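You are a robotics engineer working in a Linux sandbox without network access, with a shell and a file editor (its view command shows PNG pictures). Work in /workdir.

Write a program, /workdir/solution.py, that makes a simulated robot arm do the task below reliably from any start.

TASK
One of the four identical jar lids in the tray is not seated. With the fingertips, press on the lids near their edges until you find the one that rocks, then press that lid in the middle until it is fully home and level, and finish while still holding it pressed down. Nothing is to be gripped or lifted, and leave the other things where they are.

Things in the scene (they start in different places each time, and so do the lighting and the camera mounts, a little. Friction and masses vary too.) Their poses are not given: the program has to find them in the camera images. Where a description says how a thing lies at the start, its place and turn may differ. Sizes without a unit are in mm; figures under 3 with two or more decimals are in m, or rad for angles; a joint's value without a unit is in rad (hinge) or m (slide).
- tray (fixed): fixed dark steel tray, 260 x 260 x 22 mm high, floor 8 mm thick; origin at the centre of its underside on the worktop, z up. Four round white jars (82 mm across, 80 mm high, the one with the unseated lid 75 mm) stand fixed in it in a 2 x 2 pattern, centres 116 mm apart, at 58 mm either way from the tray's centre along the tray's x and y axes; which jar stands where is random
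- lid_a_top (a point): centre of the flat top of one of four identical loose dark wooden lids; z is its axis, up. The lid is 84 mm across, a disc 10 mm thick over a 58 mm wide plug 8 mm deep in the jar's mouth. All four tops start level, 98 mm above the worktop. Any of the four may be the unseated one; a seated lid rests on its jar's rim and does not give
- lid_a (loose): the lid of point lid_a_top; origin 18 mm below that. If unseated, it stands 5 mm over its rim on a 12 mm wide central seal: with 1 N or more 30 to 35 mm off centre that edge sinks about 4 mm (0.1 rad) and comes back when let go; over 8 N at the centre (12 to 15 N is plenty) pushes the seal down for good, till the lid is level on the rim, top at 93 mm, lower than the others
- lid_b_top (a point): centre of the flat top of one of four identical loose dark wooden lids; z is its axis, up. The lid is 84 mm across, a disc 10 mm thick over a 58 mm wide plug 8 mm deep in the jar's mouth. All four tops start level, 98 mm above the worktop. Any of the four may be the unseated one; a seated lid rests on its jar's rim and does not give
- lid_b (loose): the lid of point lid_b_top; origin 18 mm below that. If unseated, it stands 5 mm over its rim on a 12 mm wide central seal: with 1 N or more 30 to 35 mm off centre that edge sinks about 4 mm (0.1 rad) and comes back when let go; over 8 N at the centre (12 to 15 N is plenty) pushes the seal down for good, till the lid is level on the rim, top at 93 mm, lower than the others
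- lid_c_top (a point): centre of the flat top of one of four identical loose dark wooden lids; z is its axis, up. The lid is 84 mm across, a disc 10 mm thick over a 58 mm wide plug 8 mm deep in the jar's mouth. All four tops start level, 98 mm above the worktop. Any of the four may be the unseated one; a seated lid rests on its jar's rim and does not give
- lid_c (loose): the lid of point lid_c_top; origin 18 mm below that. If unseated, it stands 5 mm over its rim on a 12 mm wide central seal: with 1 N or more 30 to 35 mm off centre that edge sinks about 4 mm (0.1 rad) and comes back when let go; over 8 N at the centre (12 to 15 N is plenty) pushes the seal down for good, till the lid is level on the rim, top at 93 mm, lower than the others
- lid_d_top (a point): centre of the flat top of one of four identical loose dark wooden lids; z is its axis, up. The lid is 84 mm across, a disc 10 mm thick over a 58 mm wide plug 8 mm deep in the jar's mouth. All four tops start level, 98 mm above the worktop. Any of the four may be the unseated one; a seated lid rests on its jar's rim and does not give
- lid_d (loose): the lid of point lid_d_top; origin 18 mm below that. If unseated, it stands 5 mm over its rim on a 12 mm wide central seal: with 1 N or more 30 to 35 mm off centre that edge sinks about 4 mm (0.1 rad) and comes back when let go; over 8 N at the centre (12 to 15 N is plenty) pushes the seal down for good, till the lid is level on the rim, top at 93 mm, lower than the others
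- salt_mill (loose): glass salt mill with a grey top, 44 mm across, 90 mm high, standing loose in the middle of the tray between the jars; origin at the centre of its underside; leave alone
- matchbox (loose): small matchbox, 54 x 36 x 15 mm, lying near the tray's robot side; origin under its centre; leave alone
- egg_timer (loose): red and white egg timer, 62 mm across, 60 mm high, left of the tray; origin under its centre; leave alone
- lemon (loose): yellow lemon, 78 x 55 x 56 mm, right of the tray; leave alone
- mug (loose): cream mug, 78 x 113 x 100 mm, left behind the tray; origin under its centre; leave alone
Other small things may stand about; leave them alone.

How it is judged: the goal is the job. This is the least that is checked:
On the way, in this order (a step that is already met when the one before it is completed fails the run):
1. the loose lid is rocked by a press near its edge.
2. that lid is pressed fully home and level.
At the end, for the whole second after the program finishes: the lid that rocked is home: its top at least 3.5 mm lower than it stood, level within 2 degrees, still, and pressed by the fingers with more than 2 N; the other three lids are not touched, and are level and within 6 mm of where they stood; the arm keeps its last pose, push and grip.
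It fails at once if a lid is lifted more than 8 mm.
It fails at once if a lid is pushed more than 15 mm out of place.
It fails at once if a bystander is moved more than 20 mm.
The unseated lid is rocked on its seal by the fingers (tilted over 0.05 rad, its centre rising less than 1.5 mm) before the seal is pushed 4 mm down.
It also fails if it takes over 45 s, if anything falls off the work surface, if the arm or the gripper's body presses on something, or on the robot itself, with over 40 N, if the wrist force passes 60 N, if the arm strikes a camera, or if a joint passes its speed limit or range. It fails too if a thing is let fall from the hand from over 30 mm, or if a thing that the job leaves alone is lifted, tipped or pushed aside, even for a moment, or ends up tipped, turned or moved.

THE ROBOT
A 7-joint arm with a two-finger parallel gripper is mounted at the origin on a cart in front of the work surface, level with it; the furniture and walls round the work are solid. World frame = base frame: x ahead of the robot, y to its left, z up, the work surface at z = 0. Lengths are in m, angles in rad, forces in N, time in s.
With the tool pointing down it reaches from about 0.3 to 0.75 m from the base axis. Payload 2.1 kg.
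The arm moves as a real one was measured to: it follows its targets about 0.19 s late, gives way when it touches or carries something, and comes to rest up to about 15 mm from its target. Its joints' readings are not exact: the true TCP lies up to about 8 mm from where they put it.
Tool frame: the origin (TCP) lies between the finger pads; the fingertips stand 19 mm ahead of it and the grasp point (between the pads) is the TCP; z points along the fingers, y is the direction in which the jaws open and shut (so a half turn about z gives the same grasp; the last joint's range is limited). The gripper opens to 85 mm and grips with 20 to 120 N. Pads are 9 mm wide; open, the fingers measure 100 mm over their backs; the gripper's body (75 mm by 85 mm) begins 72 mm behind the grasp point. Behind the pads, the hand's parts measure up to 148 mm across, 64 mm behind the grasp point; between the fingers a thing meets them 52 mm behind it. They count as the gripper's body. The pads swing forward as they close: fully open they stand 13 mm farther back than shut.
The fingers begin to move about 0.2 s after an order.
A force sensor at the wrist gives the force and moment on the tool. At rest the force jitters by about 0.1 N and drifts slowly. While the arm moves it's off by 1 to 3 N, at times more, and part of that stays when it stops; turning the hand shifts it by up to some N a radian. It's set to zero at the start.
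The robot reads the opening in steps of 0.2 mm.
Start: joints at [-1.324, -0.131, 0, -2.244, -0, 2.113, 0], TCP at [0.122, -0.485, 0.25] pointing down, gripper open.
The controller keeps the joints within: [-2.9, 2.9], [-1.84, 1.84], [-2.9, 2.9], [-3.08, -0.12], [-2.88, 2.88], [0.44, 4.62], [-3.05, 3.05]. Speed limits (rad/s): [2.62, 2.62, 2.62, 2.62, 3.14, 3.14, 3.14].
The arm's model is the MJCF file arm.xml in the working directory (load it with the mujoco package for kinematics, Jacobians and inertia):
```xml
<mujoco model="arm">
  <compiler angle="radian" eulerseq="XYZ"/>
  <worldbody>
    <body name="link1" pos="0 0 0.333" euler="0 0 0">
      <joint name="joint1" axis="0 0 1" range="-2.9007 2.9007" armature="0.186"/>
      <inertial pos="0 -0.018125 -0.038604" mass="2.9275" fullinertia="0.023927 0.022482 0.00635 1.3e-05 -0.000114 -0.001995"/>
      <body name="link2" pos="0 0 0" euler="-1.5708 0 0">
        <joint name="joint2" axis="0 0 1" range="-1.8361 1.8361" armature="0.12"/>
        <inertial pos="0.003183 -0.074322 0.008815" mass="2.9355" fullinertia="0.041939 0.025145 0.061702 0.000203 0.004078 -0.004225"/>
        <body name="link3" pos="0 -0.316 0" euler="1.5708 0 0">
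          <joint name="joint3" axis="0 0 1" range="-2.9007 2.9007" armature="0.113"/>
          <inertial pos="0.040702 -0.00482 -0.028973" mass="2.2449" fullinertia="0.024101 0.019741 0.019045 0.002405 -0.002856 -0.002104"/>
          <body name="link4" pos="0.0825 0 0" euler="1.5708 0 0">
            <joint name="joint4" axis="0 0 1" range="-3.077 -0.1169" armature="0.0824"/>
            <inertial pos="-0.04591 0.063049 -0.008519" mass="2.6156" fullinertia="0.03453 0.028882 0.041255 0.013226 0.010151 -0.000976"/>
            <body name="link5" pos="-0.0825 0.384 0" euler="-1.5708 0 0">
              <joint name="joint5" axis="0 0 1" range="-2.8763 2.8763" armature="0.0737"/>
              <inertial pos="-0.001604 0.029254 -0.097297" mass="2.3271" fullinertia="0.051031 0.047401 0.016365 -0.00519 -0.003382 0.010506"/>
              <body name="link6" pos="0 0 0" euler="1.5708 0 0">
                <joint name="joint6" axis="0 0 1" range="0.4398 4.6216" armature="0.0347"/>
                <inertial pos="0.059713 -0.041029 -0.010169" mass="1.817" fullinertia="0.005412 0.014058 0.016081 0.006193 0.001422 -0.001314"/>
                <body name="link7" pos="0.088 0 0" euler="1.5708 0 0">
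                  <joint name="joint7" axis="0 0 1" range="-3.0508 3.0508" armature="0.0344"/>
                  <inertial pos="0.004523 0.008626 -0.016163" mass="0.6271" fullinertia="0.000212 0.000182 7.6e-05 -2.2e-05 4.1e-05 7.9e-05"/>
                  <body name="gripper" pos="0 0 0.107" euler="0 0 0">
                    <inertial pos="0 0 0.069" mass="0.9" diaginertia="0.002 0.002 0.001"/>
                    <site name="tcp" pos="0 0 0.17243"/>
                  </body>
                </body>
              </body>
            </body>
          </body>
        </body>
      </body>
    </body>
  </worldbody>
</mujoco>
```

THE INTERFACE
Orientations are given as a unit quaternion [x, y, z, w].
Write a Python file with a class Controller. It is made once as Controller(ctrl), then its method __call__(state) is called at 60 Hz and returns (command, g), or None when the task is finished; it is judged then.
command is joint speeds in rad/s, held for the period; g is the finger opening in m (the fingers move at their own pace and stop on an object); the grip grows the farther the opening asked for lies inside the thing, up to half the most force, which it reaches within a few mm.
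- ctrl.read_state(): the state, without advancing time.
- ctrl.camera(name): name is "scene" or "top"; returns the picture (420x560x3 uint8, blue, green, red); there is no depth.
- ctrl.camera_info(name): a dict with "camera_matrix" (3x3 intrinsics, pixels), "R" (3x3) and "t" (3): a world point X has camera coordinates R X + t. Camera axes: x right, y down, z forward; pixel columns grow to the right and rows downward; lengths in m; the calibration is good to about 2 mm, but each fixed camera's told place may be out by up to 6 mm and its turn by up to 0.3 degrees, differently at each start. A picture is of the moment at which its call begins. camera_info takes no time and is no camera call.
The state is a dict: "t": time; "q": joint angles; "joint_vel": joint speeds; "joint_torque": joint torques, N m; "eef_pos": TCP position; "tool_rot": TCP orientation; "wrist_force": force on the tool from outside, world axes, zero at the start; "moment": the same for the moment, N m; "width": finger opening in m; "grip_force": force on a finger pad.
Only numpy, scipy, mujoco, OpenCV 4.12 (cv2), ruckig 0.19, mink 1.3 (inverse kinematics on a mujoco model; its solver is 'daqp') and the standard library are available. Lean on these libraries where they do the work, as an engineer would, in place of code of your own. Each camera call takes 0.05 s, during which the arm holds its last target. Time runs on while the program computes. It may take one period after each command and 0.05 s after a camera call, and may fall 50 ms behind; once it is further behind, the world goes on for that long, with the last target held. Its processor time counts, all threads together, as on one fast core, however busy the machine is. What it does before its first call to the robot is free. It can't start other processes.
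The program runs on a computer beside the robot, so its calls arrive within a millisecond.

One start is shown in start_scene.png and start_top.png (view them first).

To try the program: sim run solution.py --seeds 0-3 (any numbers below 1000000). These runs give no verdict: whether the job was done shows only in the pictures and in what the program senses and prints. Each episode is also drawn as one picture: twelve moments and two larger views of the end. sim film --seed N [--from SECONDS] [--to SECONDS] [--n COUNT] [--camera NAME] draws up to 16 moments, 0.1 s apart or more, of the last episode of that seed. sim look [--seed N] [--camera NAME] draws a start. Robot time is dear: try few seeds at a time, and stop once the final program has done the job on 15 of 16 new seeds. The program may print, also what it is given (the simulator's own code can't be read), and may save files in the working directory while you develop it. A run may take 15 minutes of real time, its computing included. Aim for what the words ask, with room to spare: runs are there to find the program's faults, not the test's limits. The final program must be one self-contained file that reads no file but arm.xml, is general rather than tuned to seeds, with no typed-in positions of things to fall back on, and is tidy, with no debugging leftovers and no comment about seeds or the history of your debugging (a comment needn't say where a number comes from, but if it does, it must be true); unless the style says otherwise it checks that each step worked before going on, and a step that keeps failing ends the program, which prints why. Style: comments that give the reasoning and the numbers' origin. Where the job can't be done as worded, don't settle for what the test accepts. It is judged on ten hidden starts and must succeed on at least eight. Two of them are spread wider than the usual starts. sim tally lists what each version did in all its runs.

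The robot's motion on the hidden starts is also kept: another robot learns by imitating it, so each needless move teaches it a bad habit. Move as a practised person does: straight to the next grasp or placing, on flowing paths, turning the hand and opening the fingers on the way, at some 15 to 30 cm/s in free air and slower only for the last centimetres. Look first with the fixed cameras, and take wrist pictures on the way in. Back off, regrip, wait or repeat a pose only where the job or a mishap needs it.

View /workdir/start_scene.png

View /workdir/start_top.png

```bash
cd /workdir; ls -la; sim --help; nproc; python -V
```

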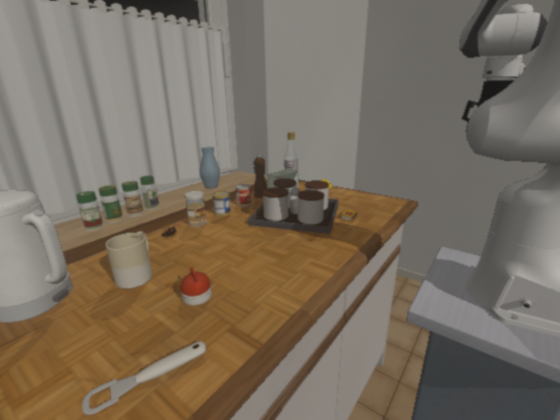

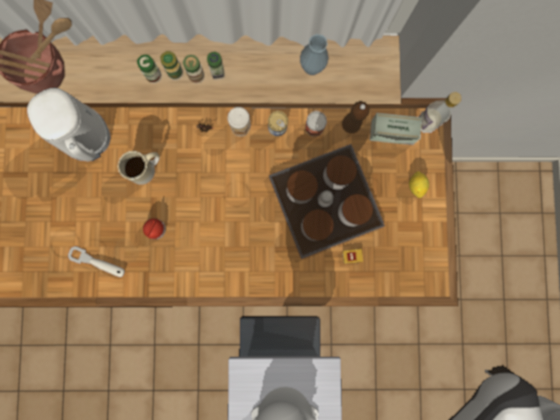

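```text
total 500
drwxr-xr-x  3 agent agent   4096 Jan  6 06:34 .
drwxr-xr-x 23 root  root    4096 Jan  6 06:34 ..
-rw-r--r--  1 agent agent   2520 Jan  1  1970 arm.xml
drwxr-xr-x  2 agent agent   4096 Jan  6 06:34 pics
-rw-r--r--  1 agent agent 237681 Jan  1  1970 start_scene.png
-rw-r--r--  1 agent agent 252221 Jan  1  1970 start_top.png
usage: sim [-h] {run,look,film,tally} ...

positional arguments:
  {run,look,film,tally}

options:
  -h, --help            show this help message and exit
4
Python 3.13.15
```

```bash
cd /workdir; for c in run look film tally; do sim $c --help; done; ls pics
mkdir -p dev; cat > dev/grab.py <<'E'
import numpy as np, pickle, time
class Controller:
    def __init__(s, ctrl):
        d={n:(ctrl.camera(n),ctrl.camera_info(n)) for n in ("top","scene")}
        d['state']=ctrl.read_state()
        print(d['top'][1],d['scene'][1],d['state'])
        pickle.dump(d,open(f'/workdir/dev/grab_{time.time_ns()}.pkl','wb'))
    def __call__(s,st): return None
E
sim run dev/grab.py --seeds 0-1; ls dev pics
```

```text
usage: sim run [-h] [--seeds SEEDS] [--film] program

positional arguments:
  program

options:
  -h, --help     show this help message and exit
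  --seeds SEEDS
  --film
usage: sim look [-h] [--seed SEED] [--camera CAMERA]

options:
  -h, --help       show this help message and exit
  --seed SEED
  --camera CAMERA
usage: sim film [-h] [--seed SEED] [--from START] [--to STOP] [--n N]
                [--camera CAMERA]

options:
  -h, --help       show this help message and exit
  --seed SEED
  --from START
  --to STOP
  --n N
  --camera CAMERA
usage: sim tally [-h] [program]

positional arguments:
  program

options:
  -h, --help  show this help message and exit
seed 0: ran (1.4 s)
  peaks (forces smoothed over 0.04 s; joint_speed as a share of its limit): {'wrist_N': 0.06, 'joint_speed': 0.0}
  printed:
    {'camera_matrix': array([[481.62474202,   0.        , 277.09870666],
           [  0.        , 481.62474202, 207.07103376],
           [  0.        ,   0.        ,   1.        ]]), 'R': array([[ 0.00266783, -0.9999949 ,  0.00175627],
           [-0.99519322, -0.00282694, -0.09789004],
           [ 0.0978945 , -0.00148667, -0.99519569]]), 't': array([0.05313717, 0.57770542, 1.34396714])} {'camera_matrix': array([[300.09100017,   0.        , 279.84392689],
           [  0.        , 300.09100017, 207.59993617],
           [  0.        ,   0.        ,   1.        ]]), 'R': array([[-0.81856981, -0.57388741, -0.02442777],
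           [-0.19691611,  0.32031511, -0.92661873],
           [ 0.53959941, -0.7536919 , -0.37520795]]), 't': array([0.4567093 , 0.1746069 , 0.60914902])} {'t': 0.1, 'q': array([-1.32399568e+00, -1.30281179e-01, -9.54158581e-07, -2.24399802e+00,
            7.11313415e-06,  2.11271024e+00,  4.44675683e-06]), 'joint_vel': array([ 0.00237966,  0.00199327, -0.00322049,  0.00036198,  0.00413937,
           -0.00131936, -0.00131522]), 'joint_torque': array([ -0.04599364, -26.42929182,  -0.05414581,  23.30408961,
             0.66630181,   2.44926263,   0.08183549]), 'eef_pos': array([ 0.12212099, -0.48472503,  0.24977292]), 'tool_rot': array([ 7.88762859e-01, -6.14697404e-01, -3.95073629e-04, -3.11824545e-04]), 'wrist_force': array([-0.00778679, -0.1426916 ,  0.0753689 ]), 'moment': array([-0.00562839, -0.01862589, -0.01787153]), 'grip_force': 0.0, 'width': 0.085337}
seed 1: ran (1.4 s)
  peaks (forces smoothed over 0.04 s; joint_speed as a share of its limit): {'wrist_N': 0.06, 'joint_speed': 0.0}
  printed:
    {'camera_matrix': array([[481.62474202,   0.        , 277.09870666],
           [  0.        , 481.62474202, 207.07103376],
           [  0.        ,   0.        ,   1.        ]]), 'R': array([[-0.0192704 , -0.99980102,  0.00515514],
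           [-0.99711914,  0.01883986, -0.07347431],
           [ 0.07336257, -0.00655616, -0.99728379]]), 't': array([0.04744204, 0.54294313, 1.35351347])} {'camera_matrix': array([[300.09100017,   0.        , 279.84392689],
           [  0.        , 300.09100017, 207.59993617],
           [  0.        ,   0.        ,   1.        ]]), 'R': array([[-0.79226343, -0.61015963, -0.00488687],
           [-0.22943889,  0.30531759, -0.92419639],
           [ 0.56539937, -0.73108576, -0.38188631]]), 't': array([0.49494493, 0.18676245, 0.60005608])} {'t': 0.1, 'q': array([-1.32399134e+00, -1.30277275e-01, -1.31840524e-06, -2.24400751e+00,
            8.02307088e-06,  2.11271479e+00, -3.71013769e-06]), 'joint_vel': array([ 0.00184014, -0.0017379 ,  0.00143996,  0.000261  , -0.00091788,
            0.00063868, -0.00202908]), 'joint_torque': array([-2.44807698e-02, -2.63932560e+01, -1.06000798e-01,  2.32266822e+01,
            7.29822072e-01,  2.44076614e+00, -1.06606584e-01]), 'eef_pos': array([ 0.12212238, -0.48472167,  0.24976701]), 'tool_rot': array([ 7.88766445e-01, -6.14692799e-01, -3.98308059e-04, -3.14870492e-04]), 'wrist_force': array([ 0.24336355, -0.02455347,  0.07397809]), 'moment': array([ 0.01645034, -0.00544226, -0.00072476]), 'grip_force': 0.0, 'width': 0.085337}
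2 run
dev:
grab.py
grab_1799217290975397497.pkl
grab_1799217291056849891.pkl

pics:
```

```bash
cd /workdir; sim run dev/grab.py --seeds 2-11 | grep -c ran; cat > dev/mont.py <<'E'
import glob,pickle,cv2,numpy as np
fs=sorted(glob.glob('dev/grab_*.pkl'))
D=[pickle.load(open(f,'rb')) for f in fs]
for n in('top','scene'):
    im=[d[n][0] for d in D[:12]]
    cv2.imwrite(f'dev/m_{n}.png',np.vstack([np.hstack(im[i:i+3]) for i in range(0,12,3)]))
E
python dev/mont.py
```

View /workdir/dev/m_top.png

View /workdir/dev/m_scene.png

```text
10
```

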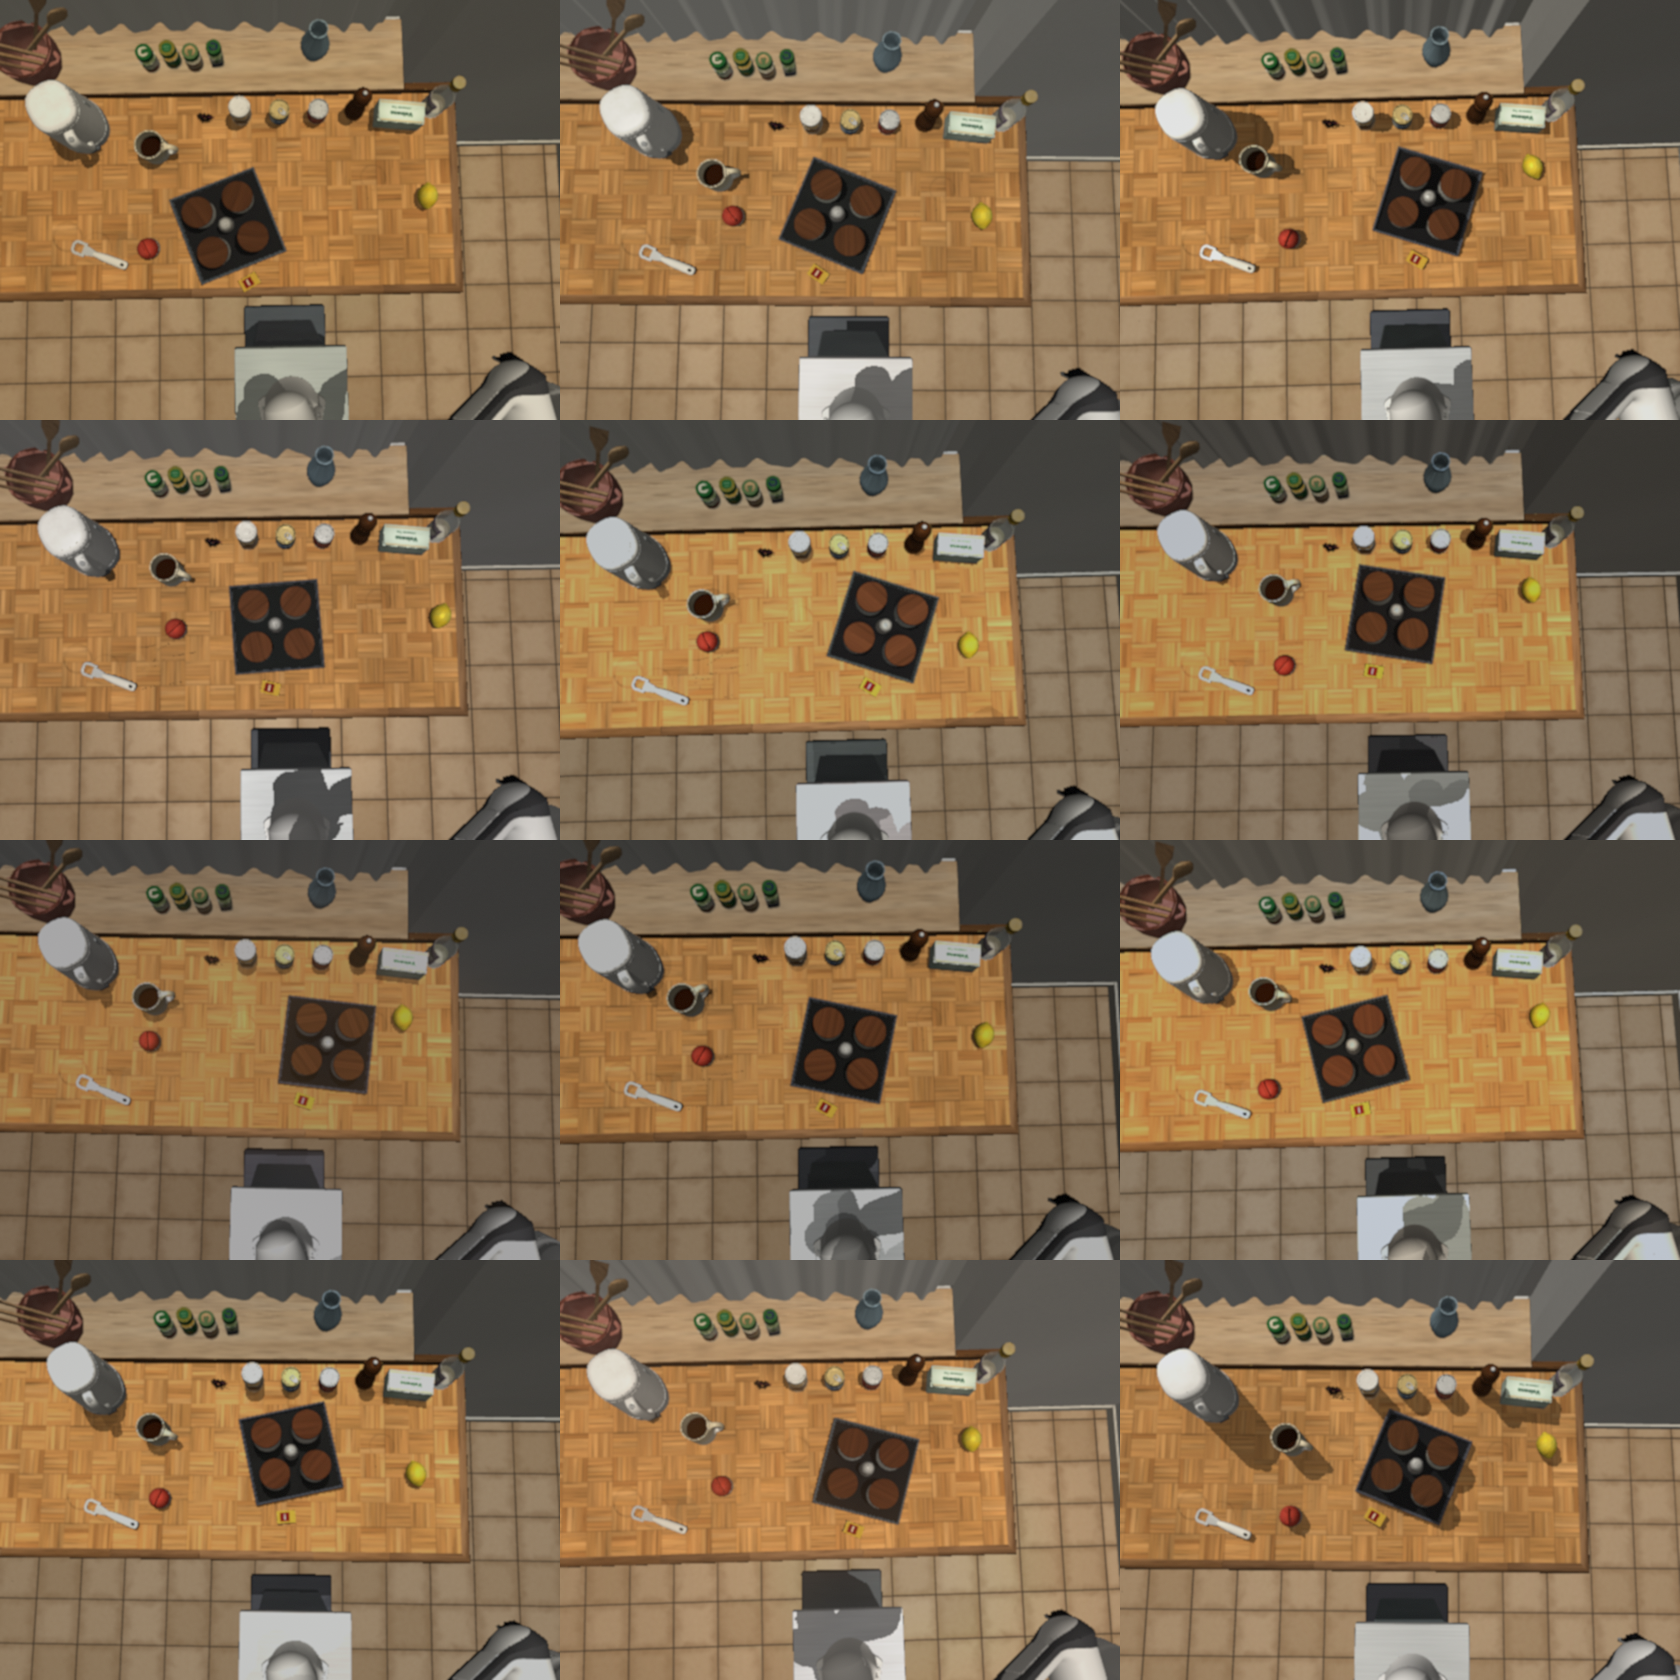

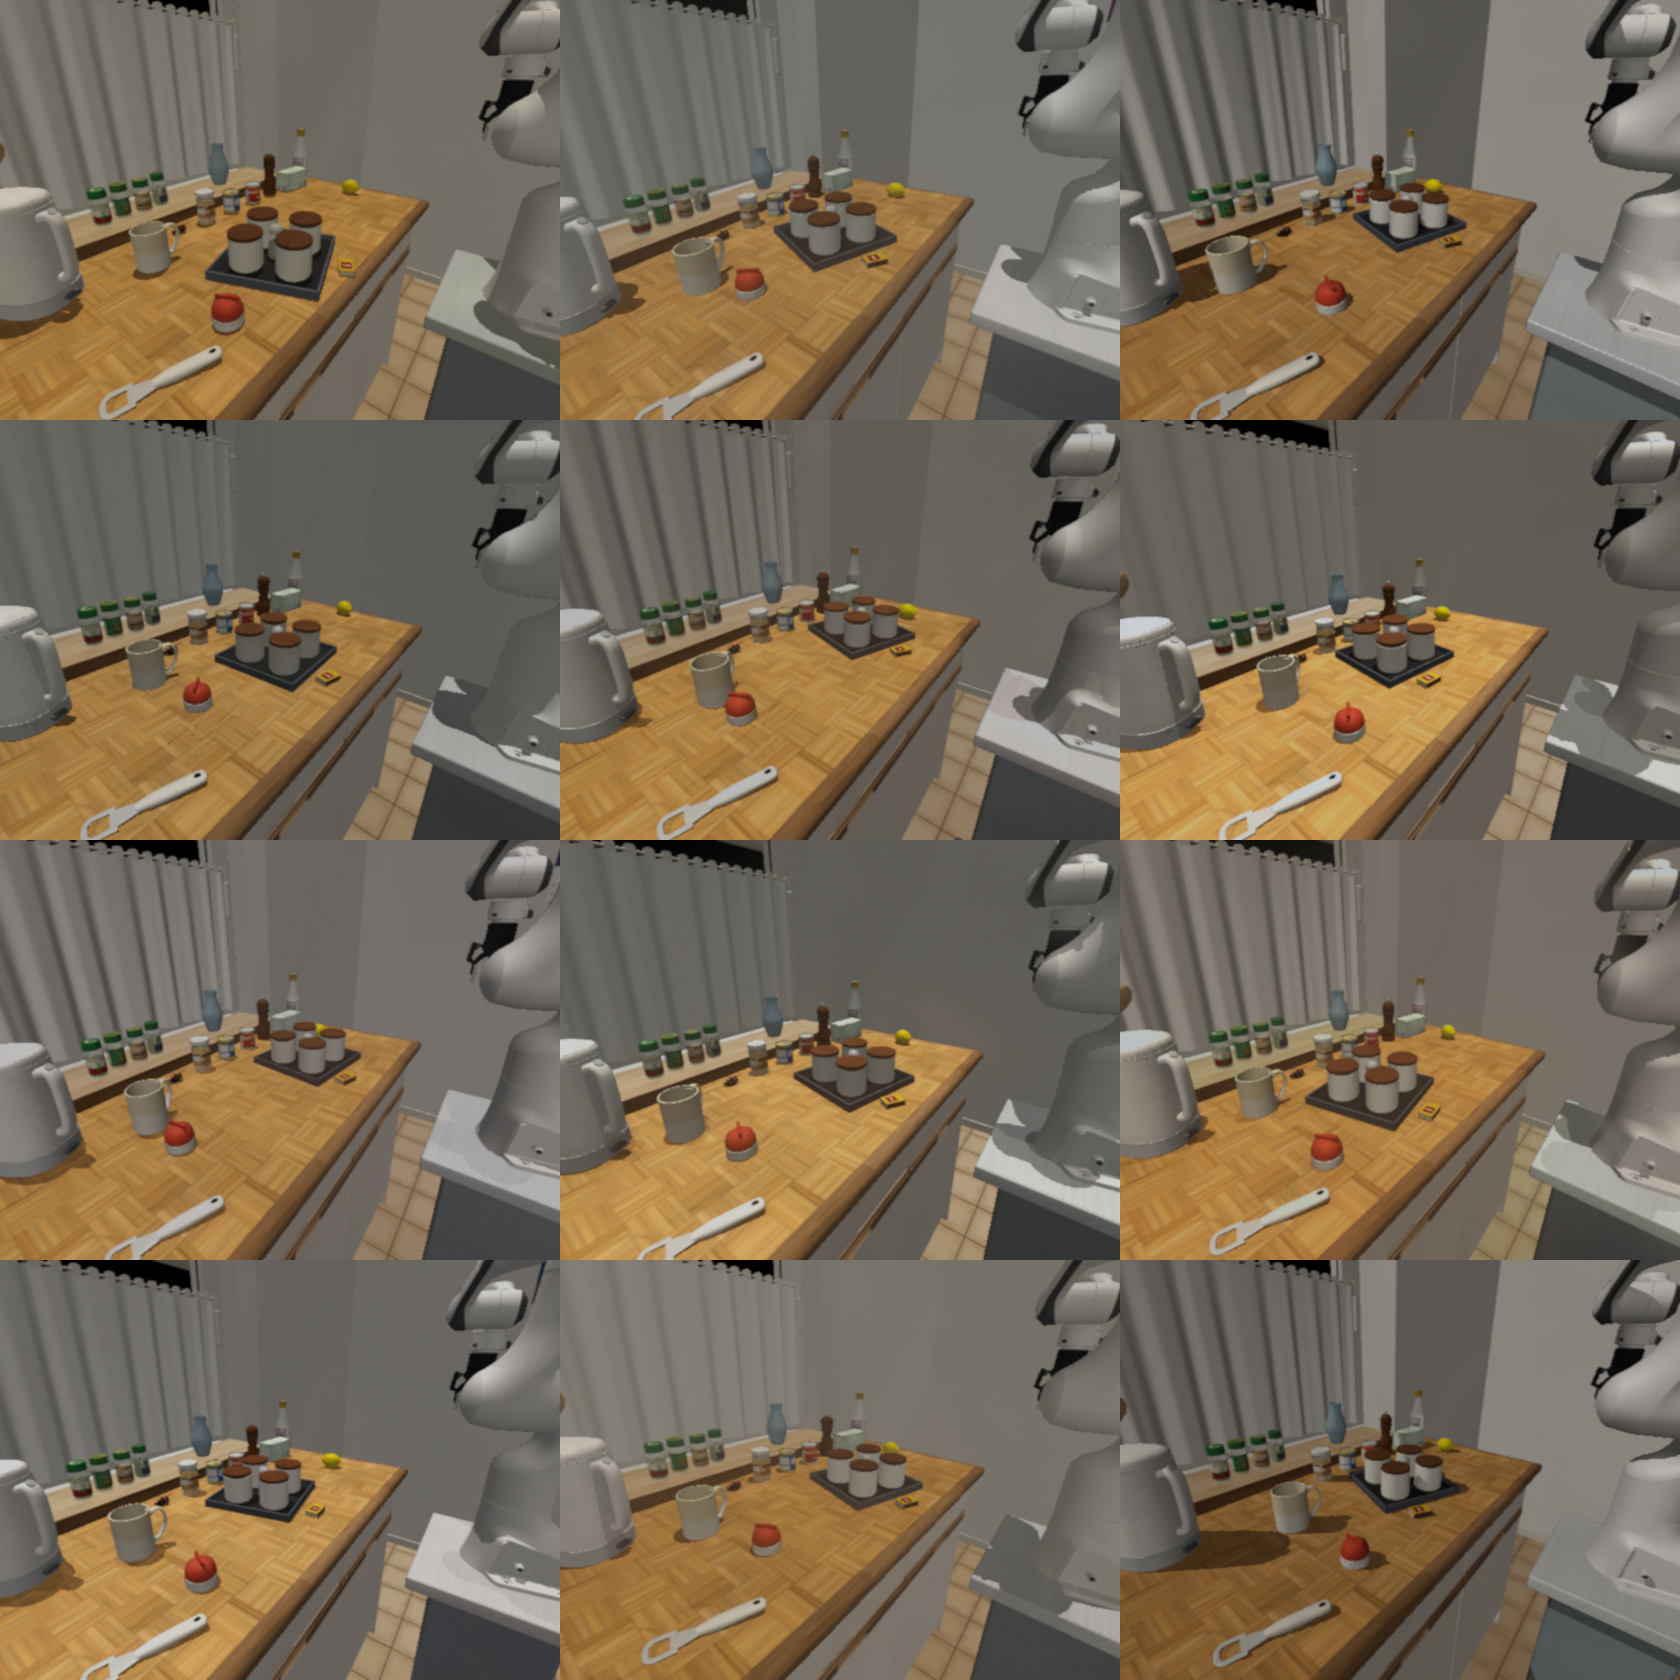

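```bash
cd /workdir; cat > dev/look.py <<'E'
import glob,pickle,cv2,numpy as np
fs=sorted(glob.glob('dev/grab_*.pkl'))
D=[pickle.load(open(f,'rb')) for f in fs]
st=cv2.imread('start_top.png')
rows=[]
cs=[(225,225),(277,213),(308,197),(275,204),(325,204),(276,190),(327,202),(285,209),(232,204),(290,190),(307,208),(295,204)]
for d,c in zip(D,cs):
    im=d['top'][0][c[1]-70:c[1]+70,c[0]-70:c[0]+70]
    rows.append(cv2.resize(im,None,fx=3,fy=3,interpolation=cv2.INTER_CUBIC))
    for n in('top','scene'):
        i=d[n][1];print(n,np.round(-i['R'].T@i['t'],3),end=' ')
    print()
cv2.imwrite('dev/m.png',np.vstack([np.hstack(rows[i:i+4]) for i in (0,4,8)]))
for k in (0,6,10):
    c=cs[k];print(D[k]['top'][0][c[1]+18,c[0]-60:c[0]+10:2].T)
E
python dev/look.py
```

View /workdir/dev/m.png

```text
top [0.443 0.046 1.389] scene [0.096 0.684 0.404] 
top [0.443 0.057 1.394] scene [0.08  0.665 0.402] 
top [0.429 0.039 1.418] scene [0.075 0.665 0.41 ] 
top [0.445 0.038 1.413] scene [0.084 0.677 0.414] 
top [0.445 0.044 1.386] scene [0.091 0.687 0.426] 
top [0.42  0.044 1.416] scene [0.086 0.693 0.403] 
top [0.427 0.026 1.417] scene [0.097 0.693 0.427] 
top [0.444 0.055 1.386] scene [0.066 0.672 0.398] 
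top [0.418 0.051 1.408] scene [0.065 0.685 0.422] 
top [0.417 0.04  1.413] scene [0.076 0.697 0.402] 
top [0.432 0.041 1.42 ] scene [0.066 0.686 0.4  ] 
top [0.421 0.043 1.387] scene [0.067 0.689 0.422] 
[[ 64  61  65  64  63  62  62  68  68  66  68  63  35  27  25  26  28  23
   26  24  25  26  26  25  26  27  25  26  26  27  53  62  33  27  26]
 [117 111 117 117 116 118 116 123 125 124  95  63  35  30  29  28  30  31
   43  43  44  44  44  44  44  45  44  45  44  44  64  70  37  28  29]
 [168 157 164 164 166 169 166 175 179 176 125  61  34  31  29  30  30  46
   71  73  74  75  74  75  75  76  75  75  75  75  78  73  39  31  32]]
[[ 63  63  63  64  65  63  67  66  47  30  29  29  31  32  34  34  34  30
   32  34  35  33  35  31  32  33  32  30  29  30  28  29  36  41  31]
 [114 113 114 115 114 113 109  74  51  39  39  38  47  56  57  58  57  53
   55  58  58  57  58  54  54  55  55  47  34  35  34  34  42  50  52]
 [159 158 158 159 160 158 147  87  59  49  48  47  70  89  90  91  88  84
   87  93  93  92  91  85  85  86  87  73  41  41  41  41  48  62  83]]
[[ 75  70  69  69  62  71  47  30  28  22  26  31  33  33  33  32  32  31
   31  32  33  32  32  32  30  30  33  27  21  21  25  44  36  31  30]
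 [130 123 122 123 101  77  53  40  38  32  38  53  55  55  55  53  53  51
   51  53  52  53  52  51  50  43  37  33  27  28  31  52  52  51  49]
 [186 176 174 175 141  84  62  51  49  45  57  87  93  93  93  91  89  87
   87  89  89  90  88  86  85  67  44  40  35  36  39  65  84  86  83]]
```

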